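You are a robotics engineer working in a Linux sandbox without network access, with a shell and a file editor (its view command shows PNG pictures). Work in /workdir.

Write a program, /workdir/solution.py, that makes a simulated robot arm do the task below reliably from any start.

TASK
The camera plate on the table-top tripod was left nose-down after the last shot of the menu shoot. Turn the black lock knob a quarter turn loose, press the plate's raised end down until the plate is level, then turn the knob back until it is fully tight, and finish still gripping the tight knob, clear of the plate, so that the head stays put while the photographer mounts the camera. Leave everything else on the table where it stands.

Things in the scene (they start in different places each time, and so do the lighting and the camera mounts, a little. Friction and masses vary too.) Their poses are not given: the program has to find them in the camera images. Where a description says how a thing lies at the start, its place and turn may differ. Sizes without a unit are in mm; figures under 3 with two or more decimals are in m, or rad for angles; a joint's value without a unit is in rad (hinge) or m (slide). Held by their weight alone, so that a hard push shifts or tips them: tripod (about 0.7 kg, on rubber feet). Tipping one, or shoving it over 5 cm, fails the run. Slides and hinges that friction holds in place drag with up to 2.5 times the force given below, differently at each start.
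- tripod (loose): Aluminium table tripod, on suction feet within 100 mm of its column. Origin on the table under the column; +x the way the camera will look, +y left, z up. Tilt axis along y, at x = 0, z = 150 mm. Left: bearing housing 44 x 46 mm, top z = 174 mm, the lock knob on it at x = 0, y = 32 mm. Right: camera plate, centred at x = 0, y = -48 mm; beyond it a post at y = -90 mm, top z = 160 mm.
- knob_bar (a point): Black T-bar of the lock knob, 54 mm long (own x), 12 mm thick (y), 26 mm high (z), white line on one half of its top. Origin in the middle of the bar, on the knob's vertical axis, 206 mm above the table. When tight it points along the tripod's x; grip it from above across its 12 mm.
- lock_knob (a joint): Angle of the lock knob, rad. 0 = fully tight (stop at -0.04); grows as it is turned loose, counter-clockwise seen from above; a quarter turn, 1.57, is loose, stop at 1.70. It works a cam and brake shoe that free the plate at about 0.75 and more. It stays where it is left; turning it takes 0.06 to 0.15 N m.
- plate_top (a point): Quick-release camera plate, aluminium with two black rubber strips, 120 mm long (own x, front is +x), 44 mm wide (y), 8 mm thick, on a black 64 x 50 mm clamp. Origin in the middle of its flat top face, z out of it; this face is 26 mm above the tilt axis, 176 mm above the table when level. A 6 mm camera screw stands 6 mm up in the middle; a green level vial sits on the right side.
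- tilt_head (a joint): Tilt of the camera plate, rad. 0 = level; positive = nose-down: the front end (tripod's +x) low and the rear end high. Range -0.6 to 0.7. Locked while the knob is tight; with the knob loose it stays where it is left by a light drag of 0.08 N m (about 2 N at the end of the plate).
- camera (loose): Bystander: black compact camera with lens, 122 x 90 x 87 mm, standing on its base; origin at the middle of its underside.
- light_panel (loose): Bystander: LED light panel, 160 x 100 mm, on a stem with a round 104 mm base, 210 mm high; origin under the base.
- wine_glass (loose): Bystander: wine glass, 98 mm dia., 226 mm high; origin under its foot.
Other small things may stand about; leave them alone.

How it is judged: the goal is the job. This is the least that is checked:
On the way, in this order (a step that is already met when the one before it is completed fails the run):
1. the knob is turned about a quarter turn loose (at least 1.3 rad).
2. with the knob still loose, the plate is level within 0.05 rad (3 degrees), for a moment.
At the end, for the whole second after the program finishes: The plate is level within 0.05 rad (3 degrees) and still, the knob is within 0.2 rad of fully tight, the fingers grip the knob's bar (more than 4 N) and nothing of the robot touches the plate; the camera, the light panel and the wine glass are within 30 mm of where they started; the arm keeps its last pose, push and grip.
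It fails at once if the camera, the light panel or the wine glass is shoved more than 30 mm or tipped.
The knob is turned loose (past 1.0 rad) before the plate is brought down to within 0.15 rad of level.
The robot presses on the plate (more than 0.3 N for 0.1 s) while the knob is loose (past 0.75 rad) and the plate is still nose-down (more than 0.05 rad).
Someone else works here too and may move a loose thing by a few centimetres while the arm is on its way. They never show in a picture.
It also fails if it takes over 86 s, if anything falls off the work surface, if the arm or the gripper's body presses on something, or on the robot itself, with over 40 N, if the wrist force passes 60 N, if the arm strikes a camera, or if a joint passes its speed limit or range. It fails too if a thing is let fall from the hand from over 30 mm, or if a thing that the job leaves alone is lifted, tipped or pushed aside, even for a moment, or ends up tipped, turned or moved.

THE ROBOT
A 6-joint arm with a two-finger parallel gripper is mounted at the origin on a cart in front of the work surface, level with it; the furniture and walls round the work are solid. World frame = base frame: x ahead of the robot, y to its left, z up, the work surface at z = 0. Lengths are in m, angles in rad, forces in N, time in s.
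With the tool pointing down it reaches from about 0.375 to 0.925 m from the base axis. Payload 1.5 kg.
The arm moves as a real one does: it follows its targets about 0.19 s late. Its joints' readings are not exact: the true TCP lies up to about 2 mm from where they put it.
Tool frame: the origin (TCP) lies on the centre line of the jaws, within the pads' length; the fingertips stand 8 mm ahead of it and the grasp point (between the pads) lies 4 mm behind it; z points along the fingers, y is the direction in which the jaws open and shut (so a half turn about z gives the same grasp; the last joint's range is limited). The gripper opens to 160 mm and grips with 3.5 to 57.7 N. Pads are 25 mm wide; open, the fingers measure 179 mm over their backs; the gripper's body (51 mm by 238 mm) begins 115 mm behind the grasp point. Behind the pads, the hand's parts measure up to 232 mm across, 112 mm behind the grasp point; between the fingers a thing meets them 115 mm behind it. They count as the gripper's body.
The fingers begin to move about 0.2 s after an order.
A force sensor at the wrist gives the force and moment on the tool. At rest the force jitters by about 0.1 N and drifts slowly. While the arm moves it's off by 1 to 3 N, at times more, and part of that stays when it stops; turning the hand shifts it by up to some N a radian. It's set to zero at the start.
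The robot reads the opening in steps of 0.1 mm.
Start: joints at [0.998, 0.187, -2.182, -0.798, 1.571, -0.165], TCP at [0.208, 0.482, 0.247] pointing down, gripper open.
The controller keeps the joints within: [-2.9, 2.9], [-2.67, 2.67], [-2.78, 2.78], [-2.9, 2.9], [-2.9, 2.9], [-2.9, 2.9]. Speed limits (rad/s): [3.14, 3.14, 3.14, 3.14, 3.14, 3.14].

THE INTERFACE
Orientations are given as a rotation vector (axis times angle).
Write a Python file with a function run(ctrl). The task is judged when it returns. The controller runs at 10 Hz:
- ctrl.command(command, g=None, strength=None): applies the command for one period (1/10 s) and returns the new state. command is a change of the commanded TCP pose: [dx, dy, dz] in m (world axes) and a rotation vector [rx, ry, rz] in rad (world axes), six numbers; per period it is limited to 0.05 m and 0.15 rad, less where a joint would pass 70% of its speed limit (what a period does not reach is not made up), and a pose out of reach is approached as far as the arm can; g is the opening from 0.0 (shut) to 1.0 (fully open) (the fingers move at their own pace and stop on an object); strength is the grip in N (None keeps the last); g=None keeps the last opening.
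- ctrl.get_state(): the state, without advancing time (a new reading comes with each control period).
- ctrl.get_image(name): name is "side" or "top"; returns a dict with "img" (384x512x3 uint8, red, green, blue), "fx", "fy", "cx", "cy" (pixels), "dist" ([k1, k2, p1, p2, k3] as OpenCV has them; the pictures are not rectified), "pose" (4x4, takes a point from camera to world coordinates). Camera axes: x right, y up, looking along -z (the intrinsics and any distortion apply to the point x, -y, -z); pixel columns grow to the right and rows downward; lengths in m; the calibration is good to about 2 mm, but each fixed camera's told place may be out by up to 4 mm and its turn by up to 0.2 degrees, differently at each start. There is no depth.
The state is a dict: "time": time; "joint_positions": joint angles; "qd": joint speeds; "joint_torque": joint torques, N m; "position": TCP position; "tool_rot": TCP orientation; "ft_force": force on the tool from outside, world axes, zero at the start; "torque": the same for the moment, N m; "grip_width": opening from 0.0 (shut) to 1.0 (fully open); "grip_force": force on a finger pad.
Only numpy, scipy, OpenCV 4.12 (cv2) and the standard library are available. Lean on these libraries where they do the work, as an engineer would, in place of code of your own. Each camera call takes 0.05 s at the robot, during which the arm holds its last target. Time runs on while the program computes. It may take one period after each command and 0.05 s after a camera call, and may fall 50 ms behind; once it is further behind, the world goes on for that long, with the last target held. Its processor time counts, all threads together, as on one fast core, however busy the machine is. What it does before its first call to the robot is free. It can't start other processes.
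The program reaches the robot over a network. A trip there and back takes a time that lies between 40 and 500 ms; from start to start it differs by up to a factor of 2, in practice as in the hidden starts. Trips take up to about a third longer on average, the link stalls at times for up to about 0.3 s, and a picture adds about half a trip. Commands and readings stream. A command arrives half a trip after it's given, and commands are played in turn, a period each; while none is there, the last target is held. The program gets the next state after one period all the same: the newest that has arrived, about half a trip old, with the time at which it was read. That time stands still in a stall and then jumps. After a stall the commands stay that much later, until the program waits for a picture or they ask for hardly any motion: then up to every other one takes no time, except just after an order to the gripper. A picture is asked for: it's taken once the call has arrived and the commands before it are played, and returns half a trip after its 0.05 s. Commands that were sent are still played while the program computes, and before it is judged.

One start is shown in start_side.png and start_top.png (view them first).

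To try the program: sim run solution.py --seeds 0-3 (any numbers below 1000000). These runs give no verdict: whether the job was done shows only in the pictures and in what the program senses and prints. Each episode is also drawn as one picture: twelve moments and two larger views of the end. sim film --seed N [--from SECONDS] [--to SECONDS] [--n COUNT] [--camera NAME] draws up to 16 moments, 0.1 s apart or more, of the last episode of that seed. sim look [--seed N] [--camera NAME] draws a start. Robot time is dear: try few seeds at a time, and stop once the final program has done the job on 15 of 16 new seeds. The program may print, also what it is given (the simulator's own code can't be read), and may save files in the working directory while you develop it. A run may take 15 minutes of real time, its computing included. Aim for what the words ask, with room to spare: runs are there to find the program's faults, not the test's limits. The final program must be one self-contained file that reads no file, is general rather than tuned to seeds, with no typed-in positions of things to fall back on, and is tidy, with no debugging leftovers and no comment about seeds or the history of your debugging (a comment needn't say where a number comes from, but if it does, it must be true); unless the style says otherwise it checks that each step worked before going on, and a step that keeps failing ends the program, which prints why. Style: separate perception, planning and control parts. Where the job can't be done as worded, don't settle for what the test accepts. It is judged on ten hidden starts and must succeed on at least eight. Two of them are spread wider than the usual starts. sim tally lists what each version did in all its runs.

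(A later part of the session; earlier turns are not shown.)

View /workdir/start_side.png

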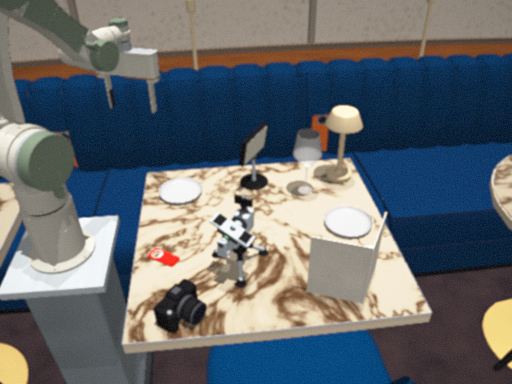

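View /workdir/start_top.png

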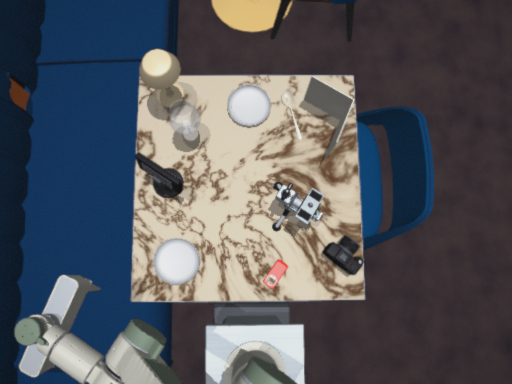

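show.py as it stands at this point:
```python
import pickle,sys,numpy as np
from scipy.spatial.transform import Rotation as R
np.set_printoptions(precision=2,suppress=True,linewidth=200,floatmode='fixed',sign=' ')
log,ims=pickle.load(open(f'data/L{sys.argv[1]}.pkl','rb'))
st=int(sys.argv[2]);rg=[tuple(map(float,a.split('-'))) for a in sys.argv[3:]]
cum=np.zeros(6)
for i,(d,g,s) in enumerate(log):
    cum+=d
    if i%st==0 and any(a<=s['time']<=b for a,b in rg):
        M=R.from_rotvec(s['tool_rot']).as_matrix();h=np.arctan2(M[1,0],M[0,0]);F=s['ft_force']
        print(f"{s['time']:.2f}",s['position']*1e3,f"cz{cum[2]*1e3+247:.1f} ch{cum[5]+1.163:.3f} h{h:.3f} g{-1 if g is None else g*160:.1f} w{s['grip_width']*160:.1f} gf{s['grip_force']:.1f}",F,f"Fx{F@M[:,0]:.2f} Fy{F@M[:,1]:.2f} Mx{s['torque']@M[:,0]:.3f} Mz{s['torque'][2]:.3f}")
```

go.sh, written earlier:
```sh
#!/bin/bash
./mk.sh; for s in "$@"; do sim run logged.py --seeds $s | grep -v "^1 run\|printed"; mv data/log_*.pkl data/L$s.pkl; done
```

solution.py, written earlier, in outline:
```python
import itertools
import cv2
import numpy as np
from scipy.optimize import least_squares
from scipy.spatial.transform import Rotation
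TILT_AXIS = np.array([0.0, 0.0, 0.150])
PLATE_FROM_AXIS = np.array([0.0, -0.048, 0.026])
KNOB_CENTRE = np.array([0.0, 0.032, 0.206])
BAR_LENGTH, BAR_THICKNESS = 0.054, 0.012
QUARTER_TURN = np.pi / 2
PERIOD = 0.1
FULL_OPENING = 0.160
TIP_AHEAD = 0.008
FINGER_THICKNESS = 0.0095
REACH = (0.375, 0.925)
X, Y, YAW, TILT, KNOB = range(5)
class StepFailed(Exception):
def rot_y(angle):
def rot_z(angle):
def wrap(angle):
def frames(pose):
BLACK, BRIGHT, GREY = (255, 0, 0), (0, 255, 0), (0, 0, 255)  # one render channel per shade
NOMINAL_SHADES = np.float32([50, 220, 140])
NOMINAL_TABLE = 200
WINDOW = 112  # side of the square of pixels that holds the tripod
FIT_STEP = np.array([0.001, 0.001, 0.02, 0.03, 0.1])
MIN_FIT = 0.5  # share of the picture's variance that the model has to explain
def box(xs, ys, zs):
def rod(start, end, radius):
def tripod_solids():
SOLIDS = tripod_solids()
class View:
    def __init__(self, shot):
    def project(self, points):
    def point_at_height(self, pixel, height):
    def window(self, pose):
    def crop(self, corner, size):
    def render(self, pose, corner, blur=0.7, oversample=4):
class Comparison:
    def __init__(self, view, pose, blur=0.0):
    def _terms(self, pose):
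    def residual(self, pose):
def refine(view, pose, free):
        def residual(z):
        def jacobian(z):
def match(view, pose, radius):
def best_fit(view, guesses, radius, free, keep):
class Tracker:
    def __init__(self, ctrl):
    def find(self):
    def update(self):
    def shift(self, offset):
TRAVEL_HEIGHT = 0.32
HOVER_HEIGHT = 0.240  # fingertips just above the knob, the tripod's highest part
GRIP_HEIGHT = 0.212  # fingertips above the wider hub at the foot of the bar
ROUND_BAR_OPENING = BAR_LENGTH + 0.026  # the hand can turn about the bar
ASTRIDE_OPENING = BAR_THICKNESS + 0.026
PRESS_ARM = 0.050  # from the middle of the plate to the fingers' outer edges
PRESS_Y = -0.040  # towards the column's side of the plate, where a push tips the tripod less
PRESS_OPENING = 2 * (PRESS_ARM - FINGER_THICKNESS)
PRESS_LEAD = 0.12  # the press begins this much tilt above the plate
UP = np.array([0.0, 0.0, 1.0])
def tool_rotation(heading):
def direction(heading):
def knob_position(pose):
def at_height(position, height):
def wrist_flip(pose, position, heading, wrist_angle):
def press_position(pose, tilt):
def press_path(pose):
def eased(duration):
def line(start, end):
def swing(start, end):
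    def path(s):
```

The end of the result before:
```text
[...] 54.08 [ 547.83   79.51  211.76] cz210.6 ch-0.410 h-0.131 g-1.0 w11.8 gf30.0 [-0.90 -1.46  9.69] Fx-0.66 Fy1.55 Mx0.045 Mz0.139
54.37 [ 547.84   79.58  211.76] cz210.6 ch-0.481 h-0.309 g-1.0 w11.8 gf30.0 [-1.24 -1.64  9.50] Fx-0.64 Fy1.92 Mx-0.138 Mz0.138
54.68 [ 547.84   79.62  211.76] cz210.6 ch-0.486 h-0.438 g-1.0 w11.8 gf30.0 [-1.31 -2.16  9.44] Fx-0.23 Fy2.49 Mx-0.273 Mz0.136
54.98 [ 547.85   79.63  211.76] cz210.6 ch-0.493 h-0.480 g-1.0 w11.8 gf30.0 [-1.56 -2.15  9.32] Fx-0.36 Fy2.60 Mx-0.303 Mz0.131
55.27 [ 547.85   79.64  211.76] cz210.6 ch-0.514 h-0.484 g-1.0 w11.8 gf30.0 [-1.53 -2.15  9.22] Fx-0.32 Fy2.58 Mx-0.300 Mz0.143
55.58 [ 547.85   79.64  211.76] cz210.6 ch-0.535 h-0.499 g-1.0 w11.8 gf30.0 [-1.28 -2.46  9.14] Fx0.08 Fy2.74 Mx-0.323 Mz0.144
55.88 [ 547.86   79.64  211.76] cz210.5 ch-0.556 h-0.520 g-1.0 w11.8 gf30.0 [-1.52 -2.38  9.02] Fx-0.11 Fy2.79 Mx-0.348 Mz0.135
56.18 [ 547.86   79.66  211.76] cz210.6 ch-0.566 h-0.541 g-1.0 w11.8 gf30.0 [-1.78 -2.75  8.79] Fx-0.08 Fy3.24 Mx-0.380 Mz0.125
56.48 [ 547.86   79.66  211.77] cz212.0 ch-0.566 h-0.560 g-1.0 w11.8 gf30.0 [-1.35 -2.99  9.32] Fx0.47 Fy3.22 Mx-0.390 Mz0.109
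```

```bash
cd /workdir; AUDIT=1 ./go.sh 3 6 9 10 8
```

```text
seed 3: ran (61.24 s, 1.92 s of it while the program computed)
  peaks (forces smoothed over 0.04 s; joint_speed as a share of its limit): {'wrist_N': 15.11, 'joint_speed': 0.41}; upsets: ['tripod was moved 25 mm at 7.6 s']
    approach 6.675 [ 0.5994 -0.144   0.2252  0.2543  0.    ]
    loosen 30.2833 [ 0.5858 -0.1197  0.2104  0.2766  1.5865]
    level 39.875 [ 0.5849 -0.121   0.2277  0.0027  1.5865]
    tighten 54.075 [ 0.5855 -0.1212  0.2112 -0.0502 -0.0372]
    Done: plate at -0.050 rad, knob at -0.037 rad and gripped
    end grip 30.0 t 54.6833
    audit side [ 0.5859 -0.1213  0.2095 -0.0304 -0.0372]
    audit top [ 0.5868 -0.1231  0.2251 -0.0304 -0.0622] 0.76225966
    audit side [ 0.5863 -0.1209  0.2164 -0.0214 -0.0372] 0.8002115
seed 3 drawn, picture: /workdir/pics/film_19_3.png
seed 6: ran (61.02 s, 1.61 s of it while the program computed)
  peaks (forces smoothed over 0.04 s; joint_speed as a share of its limit): {'wrist_N': 13.35, 'joint_speed': 0.41}
    approach 5.6333 [ 0.6306  0.0656 -0.3083  0.4919  0.    ]
    loosen 28.0583 [ 0.6275  0.062  -0.3192  0.4934  1.5709]
    level 39.225 [ 0.627   0.0619 -0.308   0.0084  1.5709]
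    tighten 53.775 [ 0.6273  0.0614 -0.3101  0.0049 -0.0447]
    Done: plate at +0.005 rad, knob at -0.045 rad and gripped
    end grip 30.0 t 54.3833
    audit side [ 0.6283  0.061  -0.3238  0.0008 -0.0447]
    audit top [ 0.6306  0.0619 -0.3265  0.0008  0.0098] 0.8310774
    audit side [ 0.6287  0.0614 -0.3315  0.0013 -0.0447] 0.8318231
seed 6 drawn, picture: /workdir/pics/film_20_6.png
seed 9: ran (80.7 s, 1.81 s of it while the program computed)
  peaks (forces smoothed over 0.04 s; joint_speed as a share of its limit): {'wrist_N': 15.28, 'joint_speed': 0.43}; upsets: ['tripod was moved 22 mm at 35.4 s']
    approach 6.175 [0.6821 0.027  0.2366 0.4276 0.    ]
    loosen 29.9083 [0.682  0.0237 0.2197 0.435  1.5877]
    level: the plate is tilted by 0.254 rad
    level 47.8417 [0.6606 0.0112 0.2526 0.0176 1.5877]
    tighten 72.6583 [ 0.664   0.0135  0.2681  0.0061 -0.0556]
    Done: plate at +0.006 rad, knob at -0.056 rad and gripped
    end grip 30.0 t 73.4417
    audit side [ 0.6643  0.0134  0.2625 -0.0059 -0.0556]
    audit top [ 0.6689  0.0149  0.2518 -0.0059 -0.08  ] 0.858415
    audit side [ 0.6641  0.0135  0.2687  0.0065 -0.0556] 0.79272515
seed 9 drawn, picture: /workdir/pics/film_21_9.png
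seed 10: ran (61.57 s, 1.02 s of it while the program computed)
  peaks (forces smoothed over 0.04 s; joint_speed as a share of its limit): {'wrist_N': 14.03, 'joint_speed': 0.41}
    approach 5.5667 [ 0.5749 -0.0627 -0.3182  0.3782  0.    ]
    loosen 28.6417 [ 0.5745 -0.0672 -0.3197  0.3701  1.5708]
    level 39.0417 [ 0.5744 -0.0666 -0.3151 -0.0141  1.5708]
    tighten 53.8583 [ 0.5743 -0.0672 -0.3108 -0.0099 -0.0455]
    Done: plate at -0.010 rad, knob at -0.045 rad and gripped
    end grip 30.0 t 54.5417
    audit side [ 0.5743 -0.0672 -0.3119 -0.0139 -0.0455]
    audit top [ 0.5753 -0.0653 -0.3143 -0.0139 -0.0778] 0.82577264
    audit side [ 0.5744 -0.0666 -0.3132 -0.0105 -0.0455] 0.85569704
seed 10 drawn, picture: /workdir/pics/film_22_10.png
seed 8: ran (70.93 s, 1.07 s of it while the program computed)
  peaks (forces smoothed over 0.04 s; joint_speed as a share of its limit): {'wrist_N': 15.73, 'joint_speed': 0.45}; upsets: ['tripod was moved 16 mm at 34.8 s']
    approach 4.7083 [0.5    0.0864 0.5039 0.4627 0.    ]
    loosen 28.475 [0.4991 0.0893 0.4927 0.4652 1.5707]
    level 39.5167 [ 0.5081  0.1016  0.4905 -0.0023  1.5707]
    tighten 63.5583 [ 0.5079  0.1023  0.5103  0.034  -0.0521]
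    Done: plate at +0.034 rad, knob at -0.052 rad and gripped
    end grip 30.0 t 64.1833
    audit side [ 0.5074  0.1019  0.5087  0.0093 -0.0521]
    audit top [ 0.5071  0.1014  0.5006  0.0093 -0.029 ] 0.8379672
    audit side [ 0.5077  0.1022  0.5053 -0.0005 -0.0521] 0.85904276
seed 8 drawn, picture: /workdir/pics/film_23_8.png
```

```bash
cd /workdir; python3 show.py 9 2 31-41; echo; python3 show.py 8 2 31-39.5; echo; python3 show.py 3 2 6-10; python3 -c "
import pickle
for s in (9,8,3):
  l,i=pickle.load(open(f'data/L{s}.pkl','rb'));print([round(l[min(k,len(l)-1)][2]['time'],1) for _,k,_ in i])"
```

View /workdir/pics/film_21_9.png

```text
31.59 [711.30 -10.15 240.10] cz240.5 ch1.791 h1.791 g-1.0 w81.0 gf0.0 [-0.64  0.50 -0.16] Fx0.62 Fy-0.52 Mx0.011 Mz-0.016
31.79 [711.38 -10.45 240.03] cz237.3 ch1.791 h1.791 g-1.0 w81.0 gf0.0 [-0.78  0.65 -0.23] Fx0.81 Fy-0.62 Mx0.008 Mz-0.015
31.98 [711.43 -10.60 239.95] cz228.9 ch1.791 h1.791 g-1.0 w81.0 gf0.0 [-0.60  0.60 -0.18] Fx0.72 Fy-0.45 Mx0.005 Mz-0.015
32.18 [712.17 -10.74 238.28] cz218.5 ch1.791 h1.791 g-1.0 w81.0 gf0.0 [-0.30  1.07  0.00] Fx1.11 Fy-0.06 Mx-0.005 Mz-0.009
32.38 [711.49 -10.65 229.99] cz210.1 ch1.791 h1.791 g-1.0 w81.0 gf0.0 [-0.56  0.48 -0.06] Fx0.60 Fy-0.44 Mx0.017 Mz-0.012
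32.58 [711.38 -10.65 220.01] cz206.9 ch1.791 h1.791 g-1.0 w81.0 gf0.0 [-0.85  0.89 -0.19] Fx1.06 Fy-0.64 Mx0.008 Mz-0.007
32.78 [711.27 -10.63 211.30] cz206.9 ch1.791 h1.791 g-1.0 w81.0 gf0.0 [-0.01  0.04 -0.59] Fx0.04 Fy-0.00 Mx0.009 Mz-0.003
32.98 [711.35 -10.64 207.23] cz206.9 ch1.791 h1.791 g-1.0 w81.0 gf0.0 [-0.16  0.36 -0.27] Fx0.38 Fy-0.07 Mx0.003 Mz-0.006
33.18 [711.61 -10.69 206.94] cz206.9 ch1.791 h1.791 g-1.0 w81.0 gf0.0 [-0.13  0.20 -0.30] Fx0.22 Fy-0.08 Mx0.008 Mz0.001
33.38 [711.49 -10.68 206.65] cz206.9 ch1.791 h1.791 g-1.0 w81.0 gf0.0 [-0.14  0.32 -0.59] Fx0.34 Fy-0.07 Mx0.007 Mz-0.003
33.58 [711.45 -10.68 206.51] cz206.6 ch1.791 h1.791 g-1.0 w81.0 gf0.0 [-0.06  0.15 -0.53] Fx0.16 Fy-0.03 Mx0.004 Mz-0.005
33.78 [711.42 -10.70 206.46] cz205.9 ch1.791 h1.791 g-1.0 w81.0 gf0.0 [-0.16  0.13 -0.47] Fx0.16 Fy-0.13 Mx0.005 Mz-0.007
33.98 [711.01 -10.66 205.98] cz205.1 ch1.791 h1.791 g-1.0 w81.0 gf0.0 [-0.38  0.58 -0.31] Fx0.65 Fy-0.24 Mx0.006 Mz-0.006
34.19 [709.68 -10.98 204.58] cz204.3 ch1.791 h1.791 g-1.0 w81.0 gf0.0 [-0.31  0.27 -0.63] Fx0.33 Fy-0.24 Mx0.002 Mz-0.009
34.38 [708.86 -11.25 204.51] cz203.5 ch1.791 h1.791 g-1.0 w81.0 gf0.0 [ 0.10  0.25 -0.26] Fx0.22 Fy0.15 Mx0.006 Mz-0.006
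34.59 [707.73 -11.50 203.94] cz202.7 ch1.791 h1.791 g-1.0 w81.0 gf0.0 [ 0.06  0.59 -0.78] Fx0.57 Fy0.19 Mx0.009 Mz-0.003
34.78 [706.72 -11.73 203.23] cz201.9 ch1.791 h1.791 g-1.0 w81.0 gf0.0 [-0.01  0.39 -0.52] Fx0.39 Fy0.08 Mx0.004 Mz-0.009
34.98 [706.11 -11.87 202.87] cz201.0 ch1.791 h1.791 g-1.0 w81.0 gf0.5 [ 1.18  0.72 -0.14] Fx0.44 Fy1.31 Mx-0.201 Mz0.004
35.19 [705.33 -12.06 202.35] cz200.1 ch1.791 h1.791 g-1.0 w81.0 gf0.9 [ 1.45  0.72  0.57] Fx0.39 Fy1.57 Mx-0.416 Mz-0.000
35.39 [703.80 -12.44 200.91] cz199.2 ch1.791 h1.791 g-1.0 w81.0 gf1.0 [ 1.18  0.93  0.90] Fx0.65 Fy1.36 Mx-0.309 Mz-0.003
35.58 [701.51 -12.76 198.63] cz198.2 ch1.791 h1.791 g-1.0 w81.0 gf0.0 [-0.54  0.35 -0.66] Fx0.46 Fy-0.45 Mx0.031 Mz-0.000
35.78 [701.55 -13.00 198.63] cz197.3 ch1.791 h1.791 g-1.0 w81.0 gf0.0 [-0.29  0.86 -0.27] Fx0.91 Fy-0.09 Mx0.010 Mz-0.009
35.98 [700.80 -13.08 197.83] cz196.3 ch1.791 h1.791 g-1.0 w81.0 gf0.0 [-0.78  0.87 -0.32] Fx1.02 Fy-0.57 Mx0.005 Mz-0.017
36.19 [699.92 -13.26 196.92] cz195.2 ch1.791 h1.791 g-1.0 w81.0 gf0.0 [-0.05  1.03 -0.43] Fx1.01 Fy0.18 Mx0.010 Mz-0.008
36.39 [699.06 -13.45 195.95] cz194.2 ch1.791 h1.791 g-1.0 w81.0 gf0.0 [-0.10  0.77 -0.12] Fx0.77 Fy0.07 Mx0.010 Mz-0.014
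36.45 [698.80 -13.51 195.67] cz193.1 ch1.791 h1.791 g-1.0 w81.0 gf0.0 [-0.61  0.32 -0.12] Fx0.44 Fy-0.53 Mx0.005 Mz-0.010
36.78 [698.08 -13.70 194.87] cz192.1 ch1.791 h1.791 g-1.0 w81.0 gf1.1 [-0.13  1.00  1.90] Fx1.01 Fy0.09 Mx0.020 Mz-0.028
36.98 [697.98 -13.75 194.79] cz191.0 ch1.791 h1.791 g-1.0 w81.0 gf2.2 [ 0.32  1.38  4.57] Fx1.28 Fy0.63 Mx0.048 Mz-0.037
37.19 [696.87 -14.10 193.82] cz189.9 ch1.791 h1.791 g-1.0 w81.0 gf3.6 [-2.37  1.58  8.21] Fx2.05 Fy-1.95 Mx0.854 Mz-0.074
37.39 [696.14 -14.35 193.16] cz192.0 ch1.791 h1.790 g-1.0 w81.0 gf4.7 [-4.22  1.98 11.06] Fx2.84 Fy-3.65 Mx1.499 Mz-0.113
37.58 [695.37 -14.60 192.48] cz209.3 ch1.791 h1.790 g-1.0 w81.1 gf5.6 [-6.39  2.15 12.79] Fx3.47 Fy-5.73 Mx2.097 Mz-0.151
37.78 [694.40 -14.86 191.52] cz230.9 ch1.791 h1.790 g-1.0 w81.1 gf5.7 [-6.77  1.97 12.64] Fx3.36 Fy-6.16 Mx2.255 Mz-0.150
37.98 [691.14 -14.54 193.54] cz240.5 ch1.791 h1.791 g-1.0 w81.0 gf0.0 [-0.60  0.68 -1.80] Fx0.79 Fy-0.42 Mx0.046 Mz0.001
38.73 [693.35 -14.69 238.92] cz240.5 ch1.791 h1.791 g-1.0 w81.0 gf0.0 [-0.20  0.40 -0.65] Fx0.44 Fy-0.11 Mx0.006 Mz-0.010
38.93 [693.64 -14.74 239.62] cz240.5 ch1.798 h1.791 g81.0 w81.0 gf0.0 [-0.23  0.59 -0.46] Fx0.63 Fy-0.10 Mx0.009 Mz-0.007
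39.12 [693.71 -14.75 239.86] cz240.5 ch1.818 h1.791 g-1.0 w81.0 gf0.0 [ 0.11  0.64 -0.53] Fx0.61 Fy0.25 Mx0.005 Mz-0.004
39.84 [683.62 -24.28 240.00] cz239.8 ch1.817 h1.817 g-1.0 w81.0 gf0.0 [-0.35  0.66 -0.55] Fx0.72 Fy-0.17 Mx0.017 Mz-0.010
40.03 [683.54 -24.32 239.92] cz234.7 ch1.817 h1.818 g-1.0 w81.0 gf0.0 [-0.34  0.53 -0.43] Fx0.60 Fy-0.19 Mx0.009 Mz-0.003
40.23 [683.71 -24.42 239.92] cz225.8 ch1.816 h1.818 g-1.0 w81.0 gf0.0 [-0.53  0.36 -0.23] Fx0.48 Fy-0.43 Mx0.015 Mz-0.008
40.43 [683.63 -24.46 235.41] cz215.4 ch1.815 h1.818 g-1.0 w81.0 gf0.0 [-0.58  0.30 -0.02] Fx0.44 Fy-0.49 Mx0.013 Mz-0.007
40.64 [683.45 -24.50 226.26] cz206.5 ch1.814 h1.816 g-1.0 w81.0 gf0.0 [ 0.18  0.13 -0.48] Fx0.08 Fy0.21 Mx0.008 Mz-0.006
40.83 [683.29 -24.52 216.54] cz201.4 ch1.814 h1.815 g-1.0 w81.0 gf0.0 [-0.20  0.75 -1.06] Fx0.77 Fy-0.01 Mx0.009 Mz-0.005

31.11 [ 537.96   64.78  213.52] cz208.1 ch2.071 h2.070 g-1.0 w81.0 gf0.0 [ 2.00 -0.13  0.26] Fx-1.07 Fy1.69 Mx0.008 Mz0.039
31.32 [ 538.00   64.78  208.52] cz208.1 ch2.071 h2.071 g-1.0 w81.0 gf0.0 [ 2.06 -0.65 -0.22] Fx-1.56 Fy1.49 Mx0.014 Mz0.033
31.52 [ 538.26   64.77  208.06] cz208.1 ch2.071 h2.071 g-1.0 w81.0 gf0.0 [ 2.25 -0.20 -0.18] Fx-1.25 Fy1.88 Mx0.010 Mz0.040
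31.72 [ 538.17   64.78  207.84] cz208.1 ch2.071 h2.071 g-1.0 w81.0 gf0.0 [ 2.03 -0.09 -0.09] Fx-1.05 Fy1.74 Mx0.012 Mz0.040
31.92 [ 538.11   64.77  207.70] cz207.8 ch2.071 h2.071 g-1.0 w81.0 gf0.0 [ 2.22 -0.27  0.04] Fx-1.30 Fy1.82 Mx0.012 Mz0.039
32.12 [ 538.07   64.75  207.64] cz207.1 ch2.071 h2.071 g-1.0 w81.0 gf0.0 [ 2.27 -0.43 -0.14] Fx-1.46 Fy1.78 Mx0.013 Mz0.037
32.33 [ 537.23   64.38  206.97] cz206.4 ch2.071 h2.071 g-1.0 w81.0 gf0.0 [ 2.46 -0.34 -0.24] Fx-1.48 Fy2.00 Mx0.012 Mz0.038
32.52 [ 536.26   63.83  206.19] cz205.7 ch2.071 h2.071 g-1.0 w81.0 gf0.0 [ 1.87 -0.13 -0.28] Fx-1.01 Fy1.58 Mx0.010 Mz0.030
32.72 [ 535.23   63.26  205.39] cz204.9 ch2.071 h2.071 g-1.0 w81.0 gf0.0 [ 1.98 -0.51 -0.10] Fx-1.40 Fy1.50 Mx0.008 Mz0.034
32.92 [ 534.34   62.71  204.97] cz204.2 ch2.071 h2.071 g-1.0 w81.0 gf0.0 [ 2.02 -0.41 -0.14] Fx-1.33 Fy1.58 Mx0.012 Mz0.036
33.12 [ 533.33   62.16  204.28] cz203.4 ch2.071 h2.071 g-1.0 w81.0 gf0.0 [ 1.90 -0.16 -0.01] Fx-1.05 Fy1.59 Mx0.013 Mz0.036
33.33 [ 533.05   61.94  204.13] cz202.5 ch2.071 h2.071 g-1.0 w81.0 gf1.0 [ 2.70  0.90  1.58] Fx-0.51 Fy2.81 Mx-0.202 Mz0.013
33.52 [ 532.62   61.33  203.87] cz201.7 ch2.071 h2.071 g-1.0 w81.0 gf1.9 [ 4.20  0.97  3.20] Fx-1.16 Fy4.16 Mx-0.386 Mz0.033
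33.72 [ 531.13   60.72  202.68] cz200.8 ch2.071 h2.071 g-1.0 w81.0 gf1.5 [ 5.03  0.66  1.63] Fx-1.84 Fy4.73 Mx-0.688 Mz0.061
33.92 [ 530.06   60.20  201.68] cz199.9 ch2.071 h2.071 g-1.0 w81.0 gf1.6 [ 4.91  0.81  2.20] Fx-1.64 Fy4.70 Mx-0.580 Mz0.056
34.12 [ 528.89   59.71  200.27] cz198.9 ch2.071 h2.071 g-1.0 w81.0 gf2.0 [ 3.52  0.47  3.91] Fx-1.27 Fy3.31 Mx-0.178 Mz0.030
34.33 [ 528.02   59.18  199.16] cz198.0 ch2.071 h2.071 g-1.0 w81.0 gf2.5 [ 1.81  0.57  5.14] Fx-0.37 Fy1.86 Mx0.250 Mz-0.008
34.52 [ 527.21   58.72  198.17] cz197.0 ch2.071 h2.071 g-1.0 w81.0 gf2.7 [ 1.10  0.69  5.91] Fx0.07 Fy1.29 Mx0.466 Mz-0.019
34.73 [ 526.32   58.23  197.12] cz196.0 ch2.071 h2.071 g-1.0 w81.0 gf2.7 [ 0.84  0.67  5.85] Fx0.18 Fy1.05 Mx0.536 Mz-0.008
34.92 [ 525.93   57.47  196.35] cz195.0 ch2.071 h2.071 g-1.0 w81.0 gf1.8 [ 2.91 -0.64  3.42] Fx-1.96 Fy2.24 Mx0.104 Mz0.053
35.12 [ 525.23   57.18  195.38] cz194.0 ch2.071 h2.071 g-1.0 w81.0 gf1.5 [ 3.75 -0.67  2.89] Fx-2.39 Fy2.97 Mx-0.072 Mz0.105
35.32 [ 524.62   56.91  194.50] cz192.9 ch2.071 h2.071 g-1.0 w81.0 gf1.4 [ 4.30 -1.07  2.87] Fx-3.01 Fy3.26 Mx-0.180 Mz0.135
35.52 [ 523.95   56.63  193.47] cz191.8 ch2.071 h2.071 g-1.0 w81.0 gf1.3 [ 4.78 -1.37  2.80] Fx-3.50 Fy3.54 Mx-0.273 Mz0.148
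35.72 [ 523.21   56.36  192.33] cz190.7 ch2.071 h2.071 g-1.0 w81.0 gf1.3 [ 4.67 -1.52  2.43] Fx-3.58 Fy3.36 Mx-0.263 Mz0.154
35.92 [ 522.55   56.09  191.22] cz189.7 ch2.071 h2.071 g-1.0 w81.0 gf1.3 [ 5.00 -1.42  2.54] Fx-3.65 Fy3.71 Mx-0.248 Mz0.159
36.12 [ 521.93   55.82  190.09] cz188.8 ch2.071 h2.071 g-1.0 w81.0 gf1.3 [ 4.62 -1.31  2.41] Fx-3.37 Fy3.43 Mx-0.233 Mz0.163
36.32 [ 521.44   55.57  189.07] cz188.1 ch2.071 h2.071 g-1.0 w81.0 gf1.3 [ 4.60 -1.75  2.71] Fx-3.74 Fy3.20 Mx-0.215 Mz0.170
36.52 [ 521.08   55.37  188.24] cz187.6 ch2.071 h2.071 g-1.0 w81.0 gf1.3 [ 4.55 -2.03  2.44] Fx-3.97 Fy3.01 Mx-0.185 Mz0.169
36.73 [ 520.81   55.21  187.55] cz187.1 ch2.071 h2.071 g-1.0 w81.0 gf1.4 [ 4.70 -2.30  2.77] Fx-4.27 Fy3.02 Mx-0.146 Mz0.175
36.92 [ 520.62   55.07  187.03] cz186.8 ch2.071 h2.071 g-1.0 w81.0 gf1.4 [ 4.29 -2.34  3.05] Fx-4.11 Fy2.64 Mx-0.093 Mz0.180
37.12 [ 520.47   54.99  186.60] cz186.4 ch2.071 h2.071 g-1.0 w81.0 gf1.5 [ 4.20 -2.72  2.94] Fx-4.40 Fy2.38 Mx-0.039 Mz0.179
37.32 [ 520.37   54.89  186.24] cz186.1 ch2.071 h2.071 g-1.0 w81.0 gf1.5 [ 4.20 -3.14  3.08] Fx-4.77 Fy2.18 Mx0.019 Mz0.199
37.52 [ 520.25   54.82  185.89] cz185.7 ch2.071 h2.071 g-1.0 w81.0 gf1.6 [ 4.06 -3.35  2.93] Fx-4.89 Fy1.95 Mx0.086 Mz0.204
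37.73 [ 520.13   54.75  185.53] cz185.4 ch2.071 h2.071 g-1.0 w81.0 gf1.6 [ 3.89 -3.55  3.01] Fx-4.98 Fy1.71 Mx0.152 Mz0.209
37.92 [ 520.01   54.69  185.20] cz185.1 ch2.071 h2.071 g-1.0 w81.0 gf1.7 [ 3.46 -3.80  3.21] Fx-5.00 Fy1.21 Mx0.213 Mz0.215
38.12 [ 519.87   54.63  184.86] cz184.7 ch2.071 h2.071 g-1.0 w81.0 gf1.7 [ 3.53 -3.92  3.40] Fx-5.14 Fy1.22 Mx0.258 Mz0.223
38.31 [ 519.92   54.56  184.70] cz184.4 ch2.071 h2.071 g-1.0 w81.0 gf2.2 [ 3.17 -3.98  4.42] Fx-5.02 Fy0.87 Mx0.339 Mz0.225
38.52 [ 519.94   54.53  184.63] cz184.0 ch2.071 h2.071 g-1.0 w81.0 gf3.5 [ 2.09 -3.96  6.89] Fx-4.48 Fy-0.06 Mx0.633 Mz0.231
38.72 [ 519.97   54.50  184.59] cz183.7 ch2.071 h2.071 g-1.0 w81.0 gf4.6 [ 0.88 -4.09  8.92] Fx-4.02 Fy-1.18 Mx0.880 Mz0.232
38.92 [ 520.00   54.47  184.54] cz192.0 ch2.071 h2.071 g-1.0 w81.0 gf5.6 [-0.23 -3.81 10.97] Fx-3.25 Fy-2.01 Mx1.079 Mz0.235
39.12 [ 519.57   54.77  184.68] cz212.1 ch2.071 h2.069 g-1.0 w81.0 gf1.9 [ 5.52 -3.39  3.66] Fx-5.62 Fy3.24 Mx-0.352 Mz-0.051
39.33 [ 516.22   55.91  193.34] cz232.2 ch2.071 h2.071 g-1.0 w81.0 gf0.0 [ 2.37  0.45 -0.24] Fx-0.75 Fy2.30 Mx0.005 Mz0.042

6.07 [ 586.27   42.70  320.07] cz320.9 ch1.746 h1.671 g-1.0 w80.0 gf0.0 [ 0.03 -1.34 -0.09] Fx-1.34 Fy-0.11 Mx-0.011 Mz0.006
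6.28 [593.18 -14.12 319.61] cz320.7 ch1.773 h1.716 g-1.0 w80.0 gf0.0 [-0.43  0.47 -0.83] Fx0.52 Fy-0.35 Mx0.004 Mz0.003
6.47 [594.72 -58.31 319.25] cz320.5 ch1.790 h1.750 g-1.0 w80.0 gf0.0 [-0.47 -1.02 -0.28] Fx-0.92 Fy-0.64 Mx0.014 Mz0.000
6.67 [593.79 -90.05 319.00] cz320.5 ch1.796 h1.775 g-1.0 w80.0 gf0.0 [-0.46  0.25 -0.37] Fx0.34 Fy-0.40 Mx0.029 Mz0.003
6.88 [ 592.60 -107.43  319.37] cz320.5 ch1.796 h1.789 g-1.0 w80.0 gf0.0 [-0.76 -0.55 -0.71] Fx-0.38 Fy-0.86 Mx0.029 Mz0.003
7.08 [ 592.30 -111.78  319.87] cz318.9 ch1.796 h1.795 g80.0 w80.0 gf0.0 [-0.57 -0.41 -0.29] Fx-0.27 Fy-0.65 Mx0.020 Mz0.004
7.28 [ 592.28 -112.26  319.88] cz306.7 ch1.796 h1.797 g-1.0 w80.0 gf0.0 [-0.61 -0.14 -0.37] Fx0.00 Fy-0.62 Mx0.024 Mz0.005
7.47 [ 593.10 -112.83  316.26] cz286.2 ch1.796 h1.796 g-1.0 w80.0 gf0.0 [-0.26  0.22  0.32] Fx0.27 Fy-0.20 Mx0.016 Mz0.004
7.67 [ 592.62 -112.85  303.74] cz263.9 ch1.796 h1.796 g-1.0 w80.0 gf0.0 [-0.45 -0.33  0.69] Fx-0.23 Fy-0.51 Mx0.010 Mz0.001
7.87 [ 592.30 -112.83  284.99] cz246.8 ch1.796 h1.796 g-1.0 w80.0 gf0.0 [-0.78 -0.80  0.12] Fx-0.60 Fy-0.94 Mx0.020 Mz0.000
8.07 [ 592.06 -112.79  262.40] cz240.5 ch1.796 h1.796 g-1.0 w80.0 gf0.0 [-0.05 -0.33 -0.36] Fx-0.31 Fy-0.12 Mx0.013 Mz-0.002
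8.68 [ 592.56 -112.93  240.78] cz240.5 ch1.800 h1.796 g-1.0 w80.0 gf0.0 [-0.52  0.15 -0.64] Fx0.26 Fy-0.48 Mx0.018 Mz0.005
8.88 [ 589.87 -110.74  239.26] cz240.5 ch1.804 h1.795 g-1.0 w80.0 gf0.0 [-0.26 -1.37 -0.98] Fx-1.28 Fy-0.55 Mx0.012 Mz-0.006
9.38 [579.20 -91.78 240.15] cz240.5 ch1.804 h1.804 g-1.0 w80.0 gf0.0 [-0.87  0.04 -0.50] Fx0.24 Fy-0.83 Mx0.022 Mz0.006
9.57 [578.91 -91.61 239.93] cz237.2 ch1.803 h1.804 g-1.0 w80.0 gf0.0 [-0.65 -0.08 -0.35] Fx0.07 Fy-0.65 Mx0.014 Mz0.006
9.78 [579.12 -91.53 239.95] cz228.9 ch1.801 h1.804 g-1.0 w80.0 gf0.0 [-0.80 -0.01 -0.14] Fx0.18 Fy-0.78 Mx0.033 Mz0.005
9.97 [579.11 -91.35 235.04] cz219.5 ch1.799 h1.802 g-1.0 w80.0 gf0.0 [-0.54 -0.16 -0.57] Fx-0.03 Fy-0.56 Mx0.022 Mz0.000
[3.1, 3.1, 8.1, 28.9, 31.5, 38.6, 39.7, 48.4, 51.1, 73.2, 75.1, 78.0, 78.0, 78.0]
[2.2, 2.2, 6.6, 27.6, 29.9, 39.8, 42.5, 64.0, 65.6, 68.5, 68.5, 68.5]
[3.2, 3.2, 8.6, 9.3, 29.4, 31.7, 40.3, 41.5, 54.5, 56.1, 59.0, 59.0, 59.0]
```

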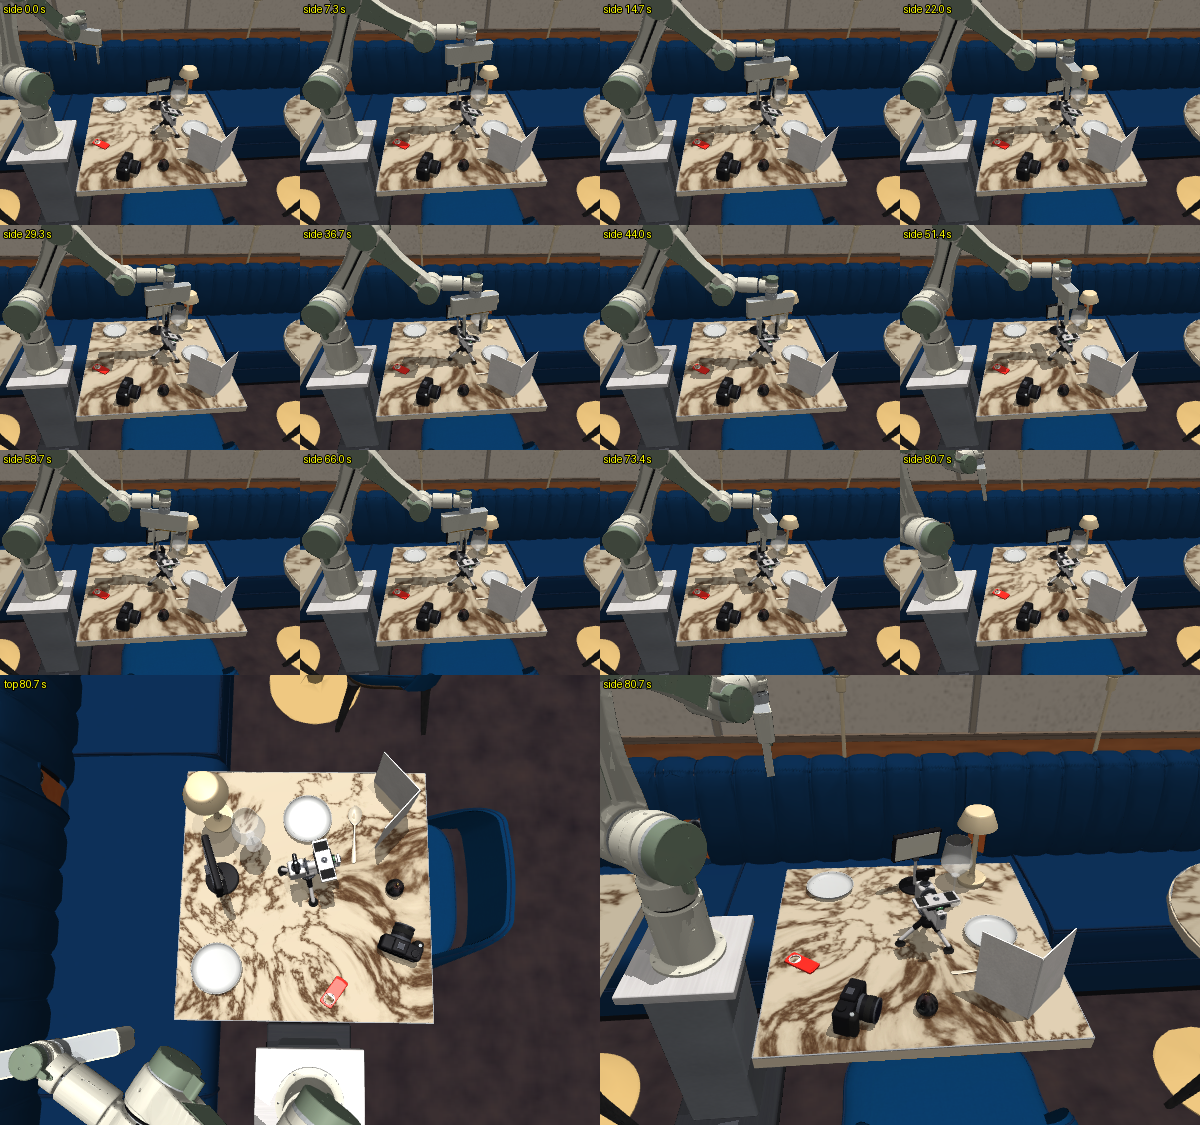

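```bash
cd /workdir; cat > dev5.py <<'E'
import pickle,sys,solution
from solution import *
np.set_printoptions(precision=3, suppress=True,linewidth=200,sign=' ',floatmode='fixed')
F={0:[.5327,.0515,-.53],1:[.4887,.163,.635],4:[.557,-.08,-.78],3:[.586,-.121,.22],6:[.628,.0615,-.32],9:[.664,.0134,.26],10:[.574,-.067,-.315],8:[.508,.102,.5]}
D={}
for s,p in F.items():
    log,ims=pickle.load(open(f'data/L{s}.pkl','rb'));S=[i[2] for i in ims if i[0]=='side'][-5:]
    D[s]=(best_fit(View(S[-1]),[np.r_[p,0,0]],10,[0,1,2,3],1)[0],S)
def clamp(q):
    def f(r,v,p):
        c=Comparison(v,p);return np.minimum(r,c.shades[0]+q*(c.shades[2]-c.shades[0]))
    return f
T={'lin':lambda r,v,p:r,'log':lambda r,v,p:100*np.log(r+10),'sqrt':lambda r,v,p:15*np.sqrt(r),'cl1':clamp(1),'cl.8':clamp(.8),'cl1.3':clamp(1.3)}
for n,f in T.items():
    E=[];fs=[]
    for s,(p,S) in D.items():
        r=[]
        for k,sh in enumerate(S):
            v=View(sh);q=p.copy();q[4]=1.57*(k<2);q[3]=0;v.red=f(v.red,v,q).astype('f4');q,ft=refine(v,q,[0,1,2,3]);r.append(q);fs.append(ft)
        E.append(r)
    E=np.array(E);d=E-np.median(E,1,keepdims=True)
    print(n,'rms',np.sqrt((d**2).mean((0,1)))[:4]*[1e3,1e3,1,1],'tilt rms',np.sqrt((E[...,3]**2).mean(0)),'max',abs(E[...,3]).max(0),'minfit',min(fs))
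    if n in('lin','cl1','log'):print(E[...,3].T)
E
python3 dev5.py
```

```text
lin rms [ 0.459  0.268  0.008  0.012] tilt rms [ 0.011  0.014  0.023  0.021  0.009] max [ 0.017  0.023  0.044  0.034  0.016] minfit 0.67641497
[[-0.007 -0.009 -0.015  0.001  0.008  0.017 -0.015 -0.007]
 [-0.020 -0.015  0.007 -0.002  0.001  0.006 -0.015  0.023]
 [-0.033  0.013 -0.016 -0.022  0.003  0.006 -0.014  0.044]
 [-0.034  0.000 -0.004 -0.033 -0.001 -0.002 -0.013  0.031]
 [-0.001 -0.012 -0.001 -0.016  0.000  0.008 -0.011 -0.008]]
log rms [ 0.432  0.285  0.008  0.009] tilt rms [ 0.015  0.018  0.020  0.019  0.014] max [ 0.035  0.037  0.037  0.027  0.027] minfit 0.61796117
[[ 0.000 -0.035 -0.011  0.005  0.003  0.007 -0.018 -0.005]
 [-0.016 -0.037  0.005  0.012  0.006  0.002 -0.015  0.024]
 [-0.024 -0.027 -0.006 -0.005  0.002  0.009 -0.018  0.037]
 [-0.023 -0.025 -0.016 -0.016 -0.001 -0.003 -0.024  0.027]
 [-0.011 -0.027 -0.000 -0.011  0.012  0.008 -0.017  0.001]]
sqrt rms [ 0.423  0.318  0.008  0.010] tilt rms [ 0.010  0.018  0.018  0.017  0.007] max [ 0.015  0.035  0.029  0.026  0.012] minfit 0.65104496
cl1 rms [ 0.446  0.327  0.009  0.008] tilt rms [ 0.011  0.017  0.021  0.019  0.014] max [ 0.020  0.032  0.032  0.035  0.022] minfit 0.547681
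[[ 0.006 -0.019 -0.008  0.006 -0.002  0.006 -0.020  0.009]
 [-0.018 -0.013 -0.009  0.015 -0.003  0.010 -0.018  0.032]
 [-0.027  0.005 -0.022  0.015 -0.012  0.010 -0.032  0.027]
 [-0.024 -0.002 -0.019  0.013 -0.013  0.002 -0.035  0.021]
 [-0.017 -0.010 -0.015  0.005  0.007  0.016 -0.022  0.010]]
cl.8 rms [ 0.431  0.319  0.010  0.008] tilt rms [ 0.012  0.018  0.020  0.023  0.016] max [ 0.020  0.032  0.035  0.039  0.020] minfit 0.53959626
cl1.3 rms [ 0.480  0.371  0.008  0.008] tilt rms [ 0.010  0.014  0.016  0.018  0.011] max [ 0.020  0.020  0.031  0.028  0.019] minfit 0.54532516
```

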